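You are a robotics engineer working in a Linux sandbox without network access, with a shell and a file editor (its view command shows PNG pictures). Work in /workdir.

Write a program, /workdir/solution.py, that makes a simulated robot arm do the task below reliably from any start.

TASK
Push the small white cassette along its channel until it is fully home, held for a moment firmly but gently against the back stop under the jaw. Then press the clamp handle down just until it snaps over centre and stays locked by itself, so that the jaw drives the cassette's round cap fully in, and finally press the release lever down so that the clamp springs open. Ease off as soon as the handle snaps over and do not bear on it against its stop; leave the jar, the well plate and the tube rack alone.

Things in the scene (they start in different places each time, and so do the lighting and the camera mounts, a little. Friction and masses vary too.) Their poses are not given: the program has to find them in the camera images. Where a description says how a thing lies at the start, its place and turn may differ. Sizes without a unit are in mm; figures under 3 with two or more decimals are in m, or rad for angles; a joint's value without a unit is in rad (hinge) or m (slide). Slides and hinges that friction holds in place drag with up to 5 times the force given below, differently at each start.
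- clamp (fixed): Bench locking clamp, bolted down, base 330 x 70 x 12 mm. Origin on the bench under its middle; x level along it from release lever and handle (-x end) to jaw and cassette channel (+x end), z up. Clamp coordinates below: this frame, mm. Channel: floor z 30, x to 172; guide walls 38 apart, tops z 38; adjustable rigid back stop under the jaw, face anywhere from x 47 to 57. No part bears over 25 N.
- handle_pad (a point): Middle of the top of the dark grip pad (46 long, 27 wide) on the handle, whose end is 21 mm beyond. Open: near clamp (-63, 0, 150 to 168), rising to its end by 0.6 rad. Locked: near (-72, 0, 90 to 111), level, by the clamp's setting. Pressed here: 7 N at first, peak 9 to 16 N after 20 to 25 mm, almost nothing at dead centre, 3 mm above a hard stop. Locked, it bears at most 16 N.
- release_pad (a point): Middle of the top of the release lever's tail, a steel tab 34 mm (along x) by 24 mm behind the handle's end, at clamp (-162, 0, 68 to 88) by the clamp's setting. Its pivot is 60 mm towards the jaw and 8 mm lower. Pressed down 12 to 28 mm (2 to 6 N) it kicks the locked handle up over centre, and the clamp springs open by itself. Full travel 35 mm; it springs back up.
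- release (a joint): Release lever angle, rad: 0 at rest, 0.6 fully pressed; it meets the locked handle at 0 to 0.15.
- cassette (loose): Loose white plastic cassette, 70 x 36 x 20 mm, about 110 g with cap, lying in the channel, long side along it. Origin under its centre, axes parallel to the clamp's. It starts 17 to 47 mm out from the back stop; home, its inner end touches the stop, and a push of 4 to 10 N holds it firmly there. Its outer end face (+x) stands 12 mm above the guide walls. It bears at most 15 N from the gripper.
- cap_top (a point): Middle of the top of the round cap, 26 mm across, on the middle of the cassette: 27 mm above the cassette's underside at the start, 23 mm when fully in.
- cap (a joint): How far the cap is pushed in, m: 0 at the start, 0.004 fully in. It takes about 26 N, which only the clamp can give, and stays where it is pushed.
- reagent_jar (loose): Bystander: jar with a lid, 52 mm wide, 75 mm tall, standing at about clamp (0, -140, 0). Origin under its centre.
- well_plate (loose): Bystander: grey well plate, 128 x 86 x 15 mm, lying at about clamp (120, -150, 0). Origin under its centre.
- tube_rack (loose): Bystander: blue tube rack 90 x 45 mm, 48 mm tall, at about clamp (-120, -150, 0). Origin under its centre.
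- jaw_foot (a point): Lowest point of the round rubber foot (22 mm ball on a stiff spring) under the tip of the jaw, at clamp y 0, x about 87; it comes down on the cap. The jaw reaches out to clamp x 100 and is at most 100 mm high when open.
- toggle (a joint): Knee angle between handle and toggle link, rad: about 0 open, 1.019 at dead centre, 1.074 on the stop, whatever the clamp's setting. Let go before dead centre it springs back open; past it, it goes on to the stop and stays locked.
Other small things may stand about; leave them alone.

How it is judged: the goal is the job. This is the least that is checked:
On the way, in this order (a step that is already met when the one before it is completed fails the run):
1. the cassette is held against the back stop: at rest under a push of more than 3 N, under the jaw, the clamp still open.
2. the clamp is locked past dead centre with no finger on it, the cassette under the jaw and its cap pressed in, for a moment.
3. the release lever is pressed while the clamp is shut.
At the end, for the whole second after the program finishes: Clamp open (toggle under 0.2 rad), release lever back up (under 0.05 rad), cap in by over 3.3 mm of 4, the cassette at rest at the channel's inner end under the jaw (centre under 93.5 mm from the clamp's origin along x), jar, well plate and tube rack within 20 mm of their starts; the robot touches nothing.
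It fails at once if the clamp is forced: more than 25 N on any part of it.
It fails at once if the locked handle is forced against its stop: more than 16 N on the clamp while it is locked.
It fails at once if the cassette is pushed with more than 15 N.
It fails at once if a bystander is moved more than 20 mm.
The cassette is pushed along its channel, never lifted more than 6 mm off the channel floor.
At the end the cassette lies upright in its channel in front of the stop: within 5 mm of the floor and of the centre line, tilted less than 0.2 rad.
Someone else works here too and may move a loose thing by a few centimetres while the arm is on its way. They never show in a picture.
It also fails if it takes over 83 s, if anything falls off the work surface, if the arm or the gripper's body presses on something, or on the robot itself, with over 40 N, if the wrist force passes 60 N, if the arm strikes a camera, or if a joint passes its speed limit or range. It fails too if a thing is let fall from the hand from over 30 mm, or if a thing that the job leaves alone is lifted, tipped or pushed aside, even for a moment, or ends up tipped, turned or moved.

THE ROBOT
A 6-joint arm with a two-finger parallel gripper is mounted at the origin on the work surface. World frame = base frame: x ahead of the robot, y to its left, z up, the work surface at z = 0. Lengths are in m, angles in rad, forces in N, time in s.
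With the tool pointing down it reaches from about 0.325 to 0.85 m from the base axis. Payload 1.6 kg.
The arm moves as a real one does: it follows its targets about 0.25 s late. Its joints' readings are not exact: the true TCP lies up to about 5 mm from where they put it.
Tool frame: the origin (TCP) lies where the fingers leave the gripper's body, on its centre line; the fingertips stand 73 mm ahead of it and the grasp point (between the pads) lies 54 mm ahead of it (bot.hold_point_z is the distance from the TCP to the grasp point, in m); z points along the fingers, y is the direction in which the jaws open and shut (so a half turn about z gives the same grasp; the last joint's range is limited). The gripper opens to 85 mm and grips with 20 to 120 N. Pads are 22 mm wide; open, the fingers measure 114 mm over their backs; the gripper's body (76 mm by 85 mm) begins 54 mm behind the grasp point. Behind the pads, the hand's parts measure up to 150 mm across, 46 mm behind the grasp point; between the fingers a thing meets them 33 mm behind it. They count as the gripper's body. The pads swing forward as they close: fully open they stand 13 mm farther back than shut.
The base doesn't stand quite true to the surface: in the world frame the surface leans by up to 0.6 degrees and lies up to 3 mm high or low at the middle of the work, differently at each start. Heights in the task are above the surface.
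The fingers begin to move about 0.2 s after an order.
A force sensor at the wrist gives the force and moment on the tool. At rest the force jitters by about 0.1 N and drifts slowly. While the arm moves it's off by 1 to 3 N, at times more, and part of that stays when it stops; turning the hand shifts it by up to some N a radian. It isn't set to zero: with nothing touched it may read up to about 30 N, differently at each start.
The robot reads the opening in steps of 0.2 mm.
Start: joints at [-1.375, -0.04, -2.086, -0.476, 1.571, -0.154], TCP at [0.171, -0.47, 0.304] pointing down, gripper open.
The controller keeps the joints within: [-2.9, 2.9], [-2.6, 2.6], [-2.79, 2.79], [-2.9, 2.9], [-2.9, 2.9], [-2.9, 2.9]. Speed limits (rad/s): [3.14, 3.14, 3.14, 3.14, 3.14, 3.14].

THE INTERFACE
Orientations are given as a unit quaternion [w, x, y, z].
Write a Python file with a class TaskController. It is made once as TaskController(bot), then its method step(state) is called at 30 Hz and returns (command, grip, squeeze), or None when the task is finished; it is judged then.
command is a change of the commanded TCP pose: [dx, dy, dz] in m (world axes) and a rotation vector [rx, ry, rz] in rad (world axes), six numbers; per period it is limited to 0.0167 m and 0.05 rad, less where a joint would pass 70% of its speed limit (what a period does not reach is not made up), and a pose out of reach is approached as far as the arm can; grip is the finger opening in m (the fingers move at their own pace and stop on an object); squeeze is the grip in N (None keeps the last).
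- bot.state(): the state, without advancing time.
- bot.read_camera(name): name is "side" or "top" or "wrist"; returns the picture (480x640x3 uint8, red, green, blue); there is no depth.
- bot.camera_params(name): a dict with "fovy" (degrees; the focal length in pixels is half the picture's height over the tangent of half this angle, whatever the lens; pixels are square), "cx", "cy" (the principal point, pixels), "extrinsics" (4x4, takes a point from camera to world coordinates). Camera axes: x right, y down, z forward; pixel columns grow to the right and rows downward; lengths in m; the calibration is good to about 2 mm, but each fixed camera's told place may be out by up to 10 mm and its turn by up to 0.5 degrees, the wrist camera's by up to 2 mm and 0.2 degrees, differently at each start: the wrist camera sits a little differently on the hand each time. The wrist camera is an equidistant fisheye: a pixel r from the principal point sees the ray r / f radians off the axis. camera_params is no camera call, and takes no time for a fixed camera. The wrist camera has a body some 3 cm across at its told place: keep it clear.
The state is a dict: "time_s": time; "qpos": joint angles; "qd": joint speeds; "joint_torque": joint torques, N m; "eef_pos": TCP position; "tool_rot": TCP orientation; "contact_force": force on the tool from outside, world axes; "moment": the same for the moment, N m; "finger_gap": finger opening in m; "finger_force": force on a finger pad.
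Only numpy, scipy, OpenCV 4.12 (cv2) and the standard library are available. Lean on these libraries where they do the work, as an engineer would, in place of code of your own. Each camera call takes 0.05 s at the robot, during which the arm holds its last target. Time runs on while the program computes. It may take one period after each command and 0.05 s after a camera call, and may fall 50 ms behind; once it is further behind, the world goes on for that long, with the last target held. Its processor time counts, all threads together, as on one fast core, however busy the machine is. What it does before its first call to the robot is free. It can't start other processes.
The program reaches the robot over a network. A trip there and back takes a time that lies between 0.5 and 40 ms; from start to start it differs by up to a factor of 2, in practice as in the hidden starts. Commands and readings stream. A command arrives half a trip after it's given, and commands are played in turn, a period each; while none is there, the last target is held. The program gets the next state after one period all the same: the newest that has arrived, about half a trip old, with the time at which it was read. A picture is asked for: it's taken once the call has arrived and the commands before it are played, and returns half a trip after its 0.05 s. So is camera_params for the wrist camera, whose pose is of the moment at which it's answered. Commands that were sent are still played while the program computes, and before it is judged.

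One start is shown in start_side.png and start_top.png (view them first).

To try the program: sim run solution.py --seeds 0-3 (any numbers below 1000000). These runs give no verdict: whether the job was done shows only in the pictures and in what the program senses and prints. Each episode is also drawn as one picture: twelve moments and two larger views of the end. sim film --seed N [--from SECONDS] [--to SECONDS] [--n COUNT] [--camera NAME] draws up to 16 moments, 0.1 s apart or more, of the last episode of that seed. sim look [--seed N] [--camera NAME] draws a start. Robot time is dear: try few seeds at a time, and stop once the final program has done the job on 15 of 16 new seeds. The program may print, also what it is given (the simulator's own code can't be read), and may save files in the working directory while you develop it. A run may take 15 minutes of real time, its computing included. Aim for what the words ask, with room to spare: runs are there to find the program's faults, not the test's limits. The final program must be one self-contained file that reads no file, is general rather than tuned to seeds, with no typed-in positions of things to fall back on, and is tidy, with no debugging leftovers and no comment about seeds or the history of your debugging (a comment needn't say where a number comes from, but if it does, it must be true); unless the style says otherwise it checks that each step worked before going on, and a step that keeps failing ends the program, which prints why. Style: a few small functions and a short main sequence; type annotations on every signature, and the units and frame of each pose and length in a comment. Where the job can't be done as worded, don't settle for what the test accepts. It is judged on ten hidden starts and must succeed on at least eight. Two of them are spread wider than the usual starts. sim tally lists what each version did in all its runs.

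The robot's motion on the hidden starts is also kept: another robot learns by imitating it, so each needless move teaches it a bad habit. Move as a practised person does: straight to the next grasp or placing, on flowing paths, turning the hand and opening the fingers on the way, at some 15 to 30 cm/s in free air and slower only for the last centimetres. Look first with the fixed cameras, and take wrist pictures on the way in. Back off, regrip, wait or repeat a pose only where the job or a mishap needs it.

View /workdir/start_side.png

View /workdir/start_top.png

```bash
cd /workdir; ls -la; sim --help; sim run --help; sim look --help; sim film --help; nproc; python3 -c "import matplotlib; print(matplotlib.__version__)"
```

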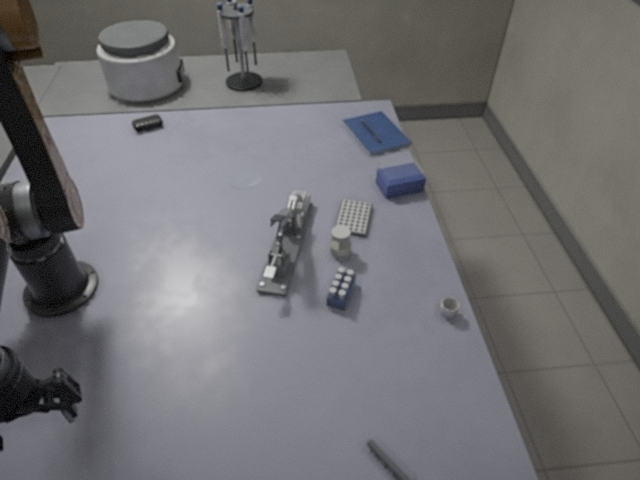

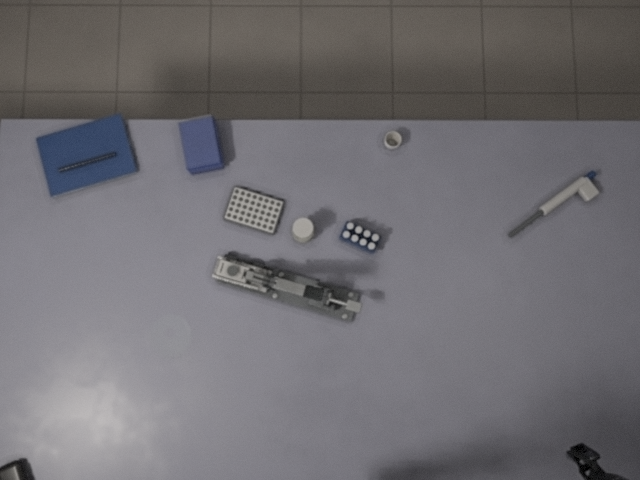

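```text
total 728
drwxr-xr-x  3 agent agent   4096 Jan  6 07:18 .
drwxr-xr-x 23 root  root    4096 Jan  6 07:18 ..
drwxr-xr-x  2 agent agent   4096 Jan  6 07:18 pics
-rw-r--r--  1 agent agent 377185 Jan  1  1970 start_side.png
-rw-r--r--  1 agent agent 350923 Jan  1  1970 start_top.png
usage: sim [-h] {run,look,film,tally} ...

positional arguments:
  {run,look,film,tally}

options:
  -h, --help            show this help message and exit
usage: sim run [-h] [--seeds SEEDS] [--film] program

positional arguments:
  program

options:
  -h, --help     show this help message and exit
  --seeds SEEDS
  --film
usage: sim look [-h] [--seed SEED] [--camera CAMERA]

options:
  -h, --help       show this help message and exit
  --seed SEED
  --camera CAMERA
usage: sim film [-h] [--seed SEED] [--from START] [--to STOP] [--n N]
                [--camera CAMERA]

options:
  -h, --help       show this help message and exit
  --seed SEED
  --from START
  --to STOP
  --n N
  --camera CAMERA
4
Traceback (most recent call last):
  File "<string>", line 1, in <module>
    import matplotlib; print(matplotlib.__version__)
    ^^^^^^^^^^^^^^^^^
ModuleNotFoundError: No module named 'matplotlib'
```

```bash
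cd /workdir; for s in 0 1 2 3 4 5; do sim look --seed $s --camera top; done; sim look --seed 0 --camera wrist; sim look --seed 0 --camera side; ls -la pics; python3 -V; sim tally
```

```bash
cd /workdir; python3 -c "
import cv2,numpy as np
a=cv2.imread('start_top.png')[170:340,190:400];b=cv2.imread('start_side.png')[160:330,210:420]
cv2.imwrite('z.png',cv2.resize(np.hstack([a,b]),None,fx=4,fy=4,interpolation=cv2.INTER_CUBIC))"
```

View /workdir/z.png

```text
picture: /workdir/pics/look_1.png
picture: /workdir/pics/look_2.png
picture: /workdir/pics/look_3.png
picture: /workdir/pics/look_4.png
picture: /workdir/pics/look_5.png
picture: /workdir/pics/look_6.png
picture: /workdir/pics/look_7.png
picture: /workdir/pics/look_8.png
total 2800
drwxr-xr-x 2 agent agent   4096 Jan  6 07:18 .
drwxr-xr-x 3 agent agent   4096 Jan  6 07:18 ..
-rw-r--r-- 1 agent agent 339775 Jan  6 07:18 look_1.png
-rw-r--r-- 1 agent agent 355674 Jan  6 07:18 look_2.png
-rw-r--r-- 1 agent agent 352037 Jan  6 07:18 look_3.png
-rw-r--r-- 1 agent agent 347224 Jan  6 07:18 look_4.png
-rw-r--r-- 1 agent agent 348378 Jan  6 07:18 look_5.png
-rw-r--r-- 1 agent agent 349431 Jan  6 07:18 look_6.png
-rw-r--r-- 1 agent agent 373770 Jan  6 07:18 look_7.png
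-rw-r--r-- 1 agent agent 380185 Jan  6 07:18 look_8.png
Python 3.13.15
no runs yet
```

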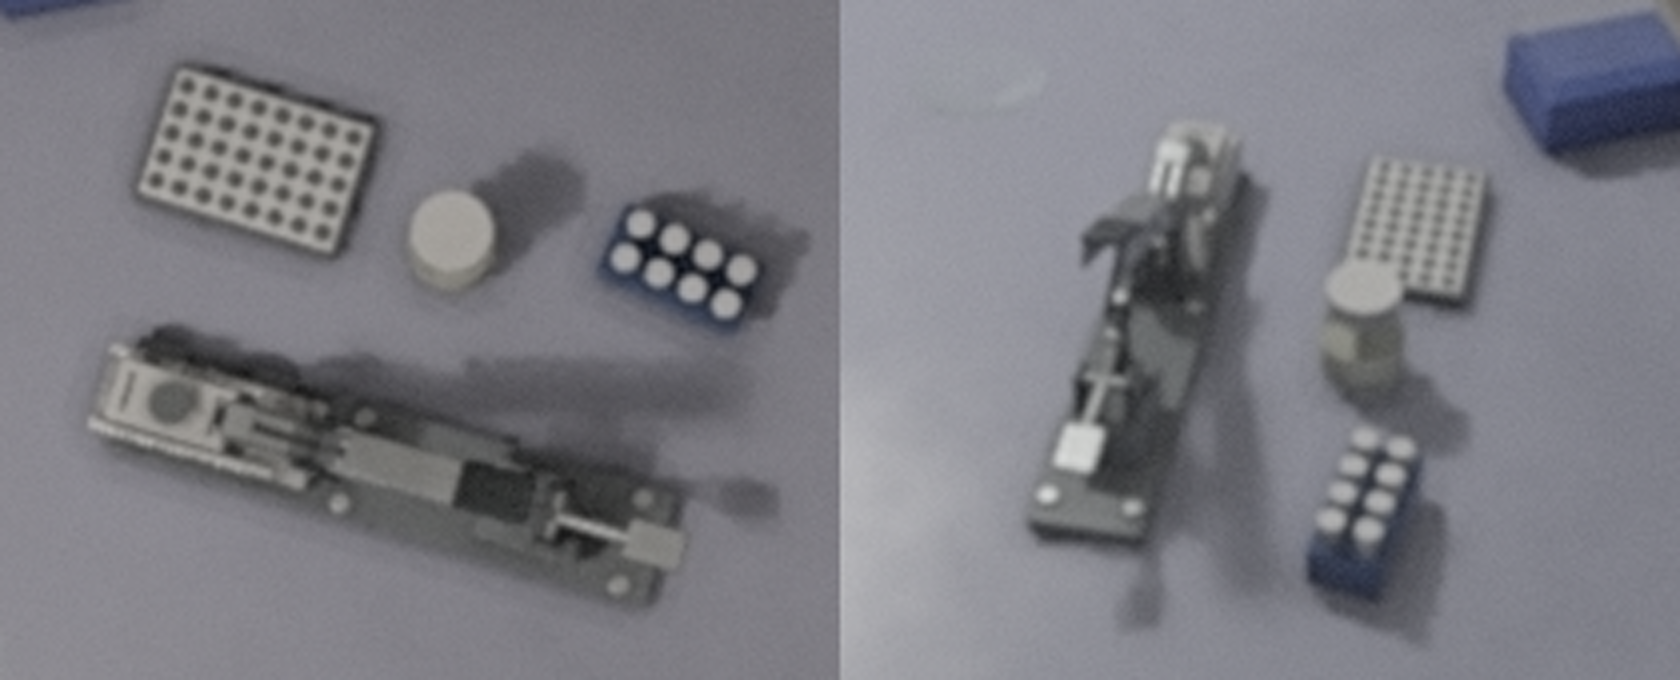

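```bash
cd /workdir; python3 -c "
import cv2,numpy as np
I=[cv2.imread(f'pics/look_{i}.png') for i in range(1,9)]
print([i.shape for i in I])
cv2.imwrite('z.png',np.vstack([np.hstack(I[0:3]),np.hstack(I[3:6]),np.hstack(I[6:8]+[I[0]*0])]))"
```

View /workdir/z.png

```text
[(480, 640, 3), (480, 640, 3), (480, 640, 3), (480, 640, 3), (480, 640, 3), (480, 640, 3), (480, 640, 3), (480, 640, 3)]
```

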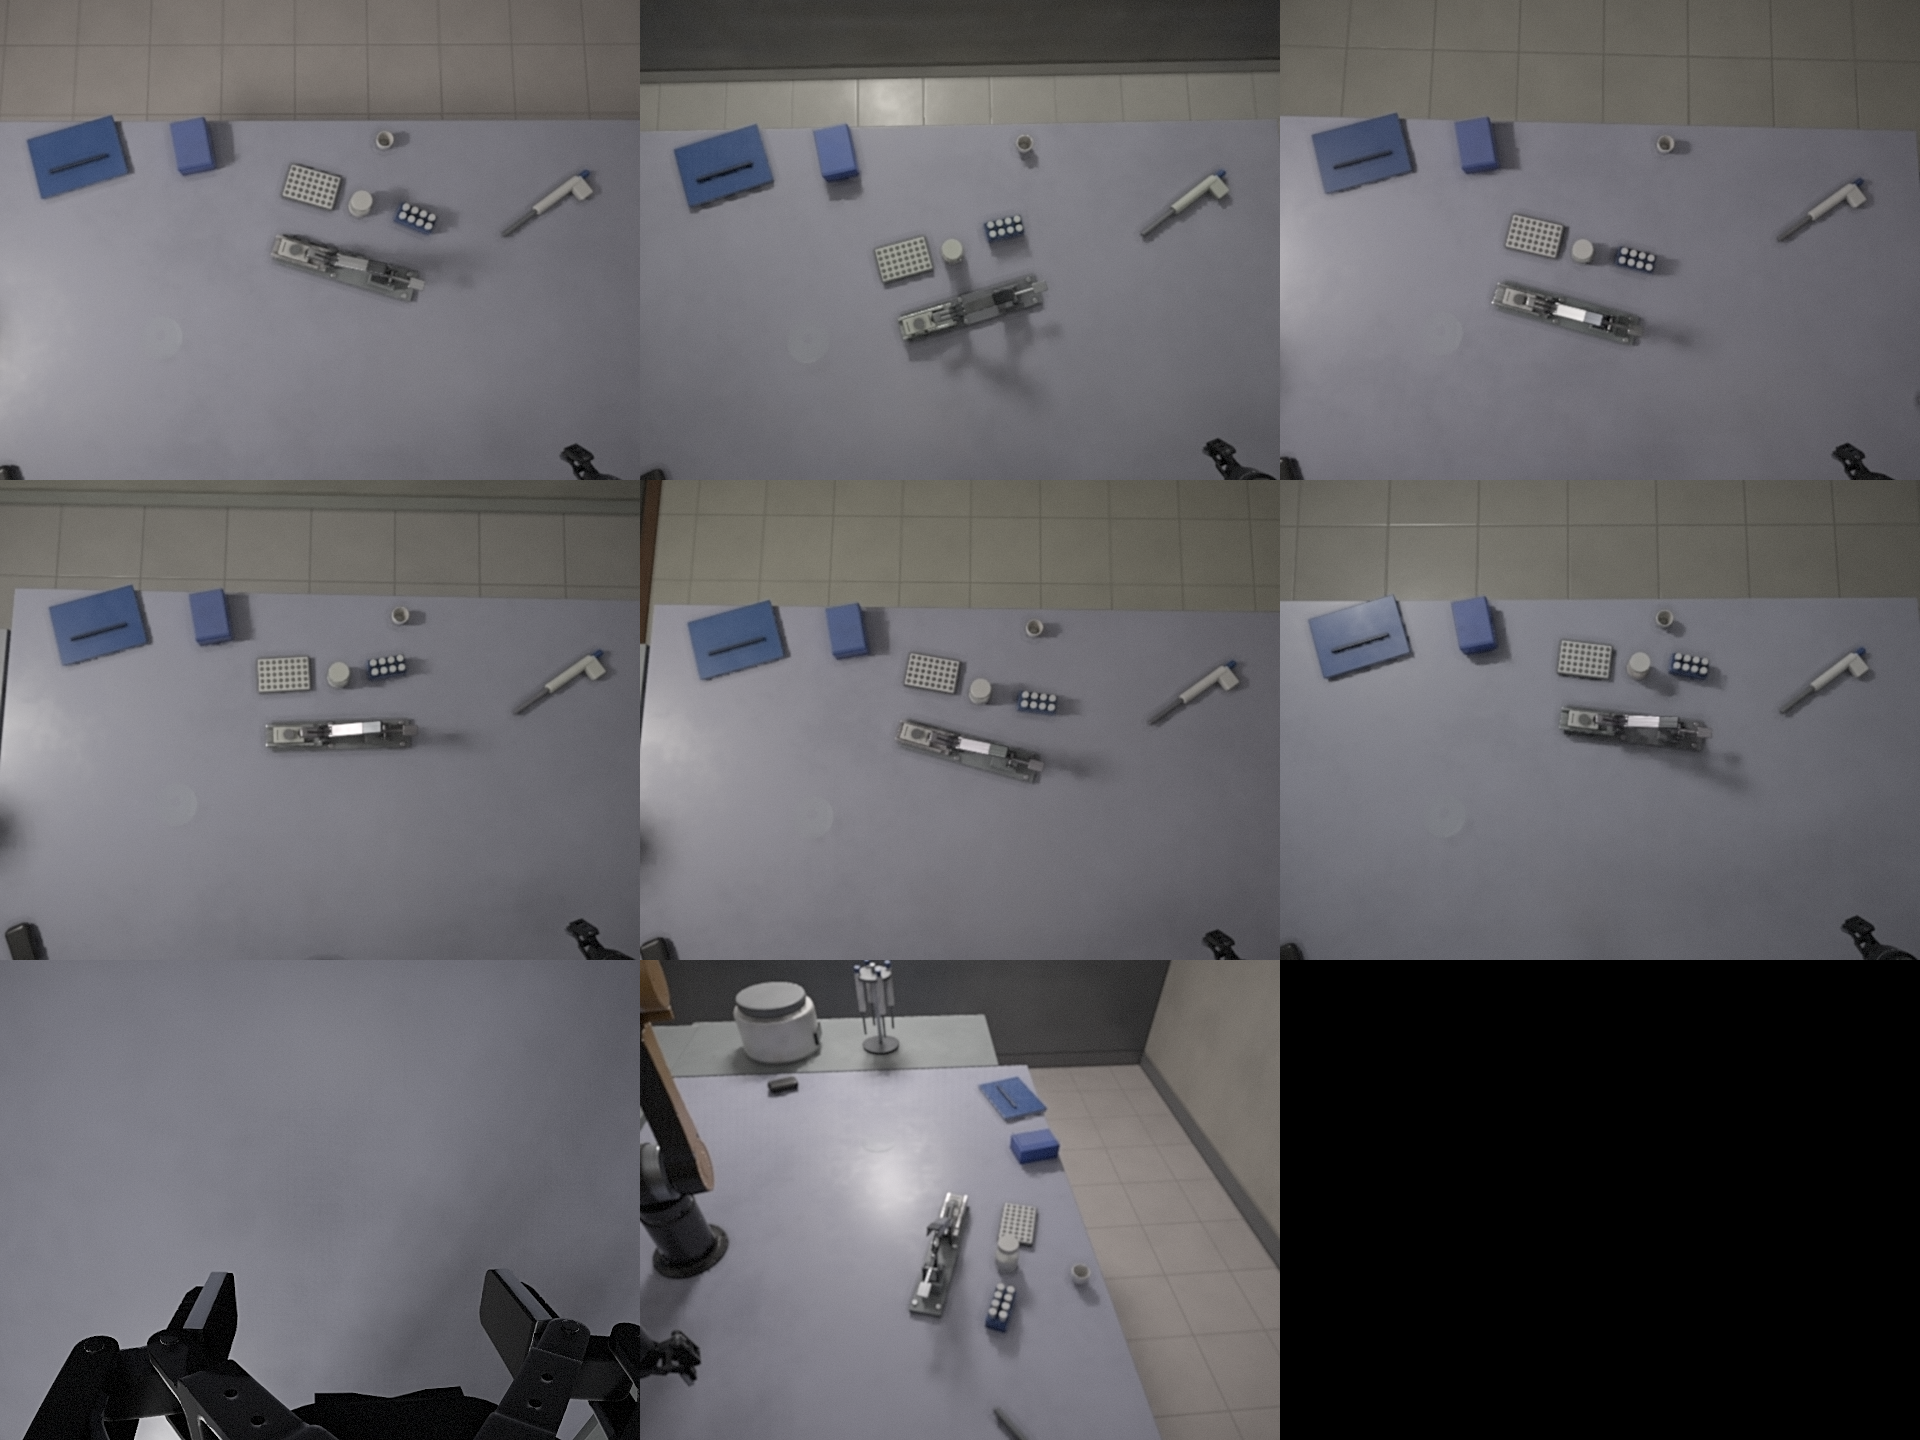

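```bash
cd /workdir; mkdir -p dev; cat > dev/dump.py <<'E'
import numpy as np, pickle, time
np.set_printoptions(precision=4,suppress=True)
class TaskController:
    def __init__(s,bot):
        s.bot=bot
        d={n:(bot.read_camera(n),bot.camera_params(n)) for n in('top','side','wrist')}
        d['state']=bot.state()
        for n in('top','side','wrist'): print(n,d[n][1])
        print(d['state'],bot.hold_point_z)
        pickle.dump(d,open(f'/workdir/dev/dump_{time.time():.3f}.pkl','wb'))
    def step(s,st): return None
E
sim run dev/dump.py --seeds 0; ls dev
```

```text
seed 0: ran (1.48 s)
  peaks (forces smoothed over 0.04 s; joint_speed as a share of its limit): {'wrist_N': 0.05, 'joint_speed': 0.0}
  printed:
    top {'fovy': 45.57298128253591, 'cx': 314.6670405816594, 'cy': 244.60693591010047, 'extrinsics': array([[-0.0102, -0.9903,  0.1386,  0.4634],
           [-0.9999,  0.0107,  0.0028,  0.0071],
           [-0.0043, -0.1386, -0.9903,  1.3481],
           [ 0.    ,  0.    ,  0.    ,  1.    ]])}
    side {'fovy': 52.01499892218464, 'cx': 318.89199854807487, 'cy': 237.02178610030734, 'extrinsics': array([[ 0.9963, -0.0581,  0.0632,  0.5608],
           [-0.0858, -0.6923,  0.7165, -0.8017],
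           [ 0.0021, -0.7192, -0.6948,  0.9068],
           [ 0.    ,  0.    ,  0.    ,  1.    ]])}
    wrist {'fovy': 57.578700510519695, 'cx': 319.3899536780706, 'cy': 238.06931882280645, 'extrinsics': array([[-0.9395, -0.3279, -0.0991,  0.2089],
           [-0.3425,  0.9006,  0.2675, -0.5306],
           [ 0.0015,  0.2853, -0.9584,  0.3703],
           [ 0.    ,  0.    ,  0.    ,  1.    ]])}
    {'time_s': 0.1833, 'qpos': array([-1.3742, -0.038 , -2.0887, -0.4734,  1.5699, -0.1538]), 'qd': array([ 0.0006,  0.0004,  0.0005,  0.0001, -0.0008,  0.0005]), 'joint_torque': array([ -0.0175, -15.0826,  16.565 ,  -4.2738,  -0.026 ,  -0.0188]), 'eef_pos': array([ 0.1713, -0.4687,  0.3013]), 'tool_rot': array([-0.0019,  0.8195, -0.573 , -0.0026]), 'contact_force': array([  4.1841,   7.9266, -12.9989]), 'moment': array([ 0.2516, -0.021 ,  0.0749]), 'finger_force': 0.0, 'finger_gap': 0.08534399999999999} 0.0539
1 run
dump.py
dump_1799219943.290.pkl
```

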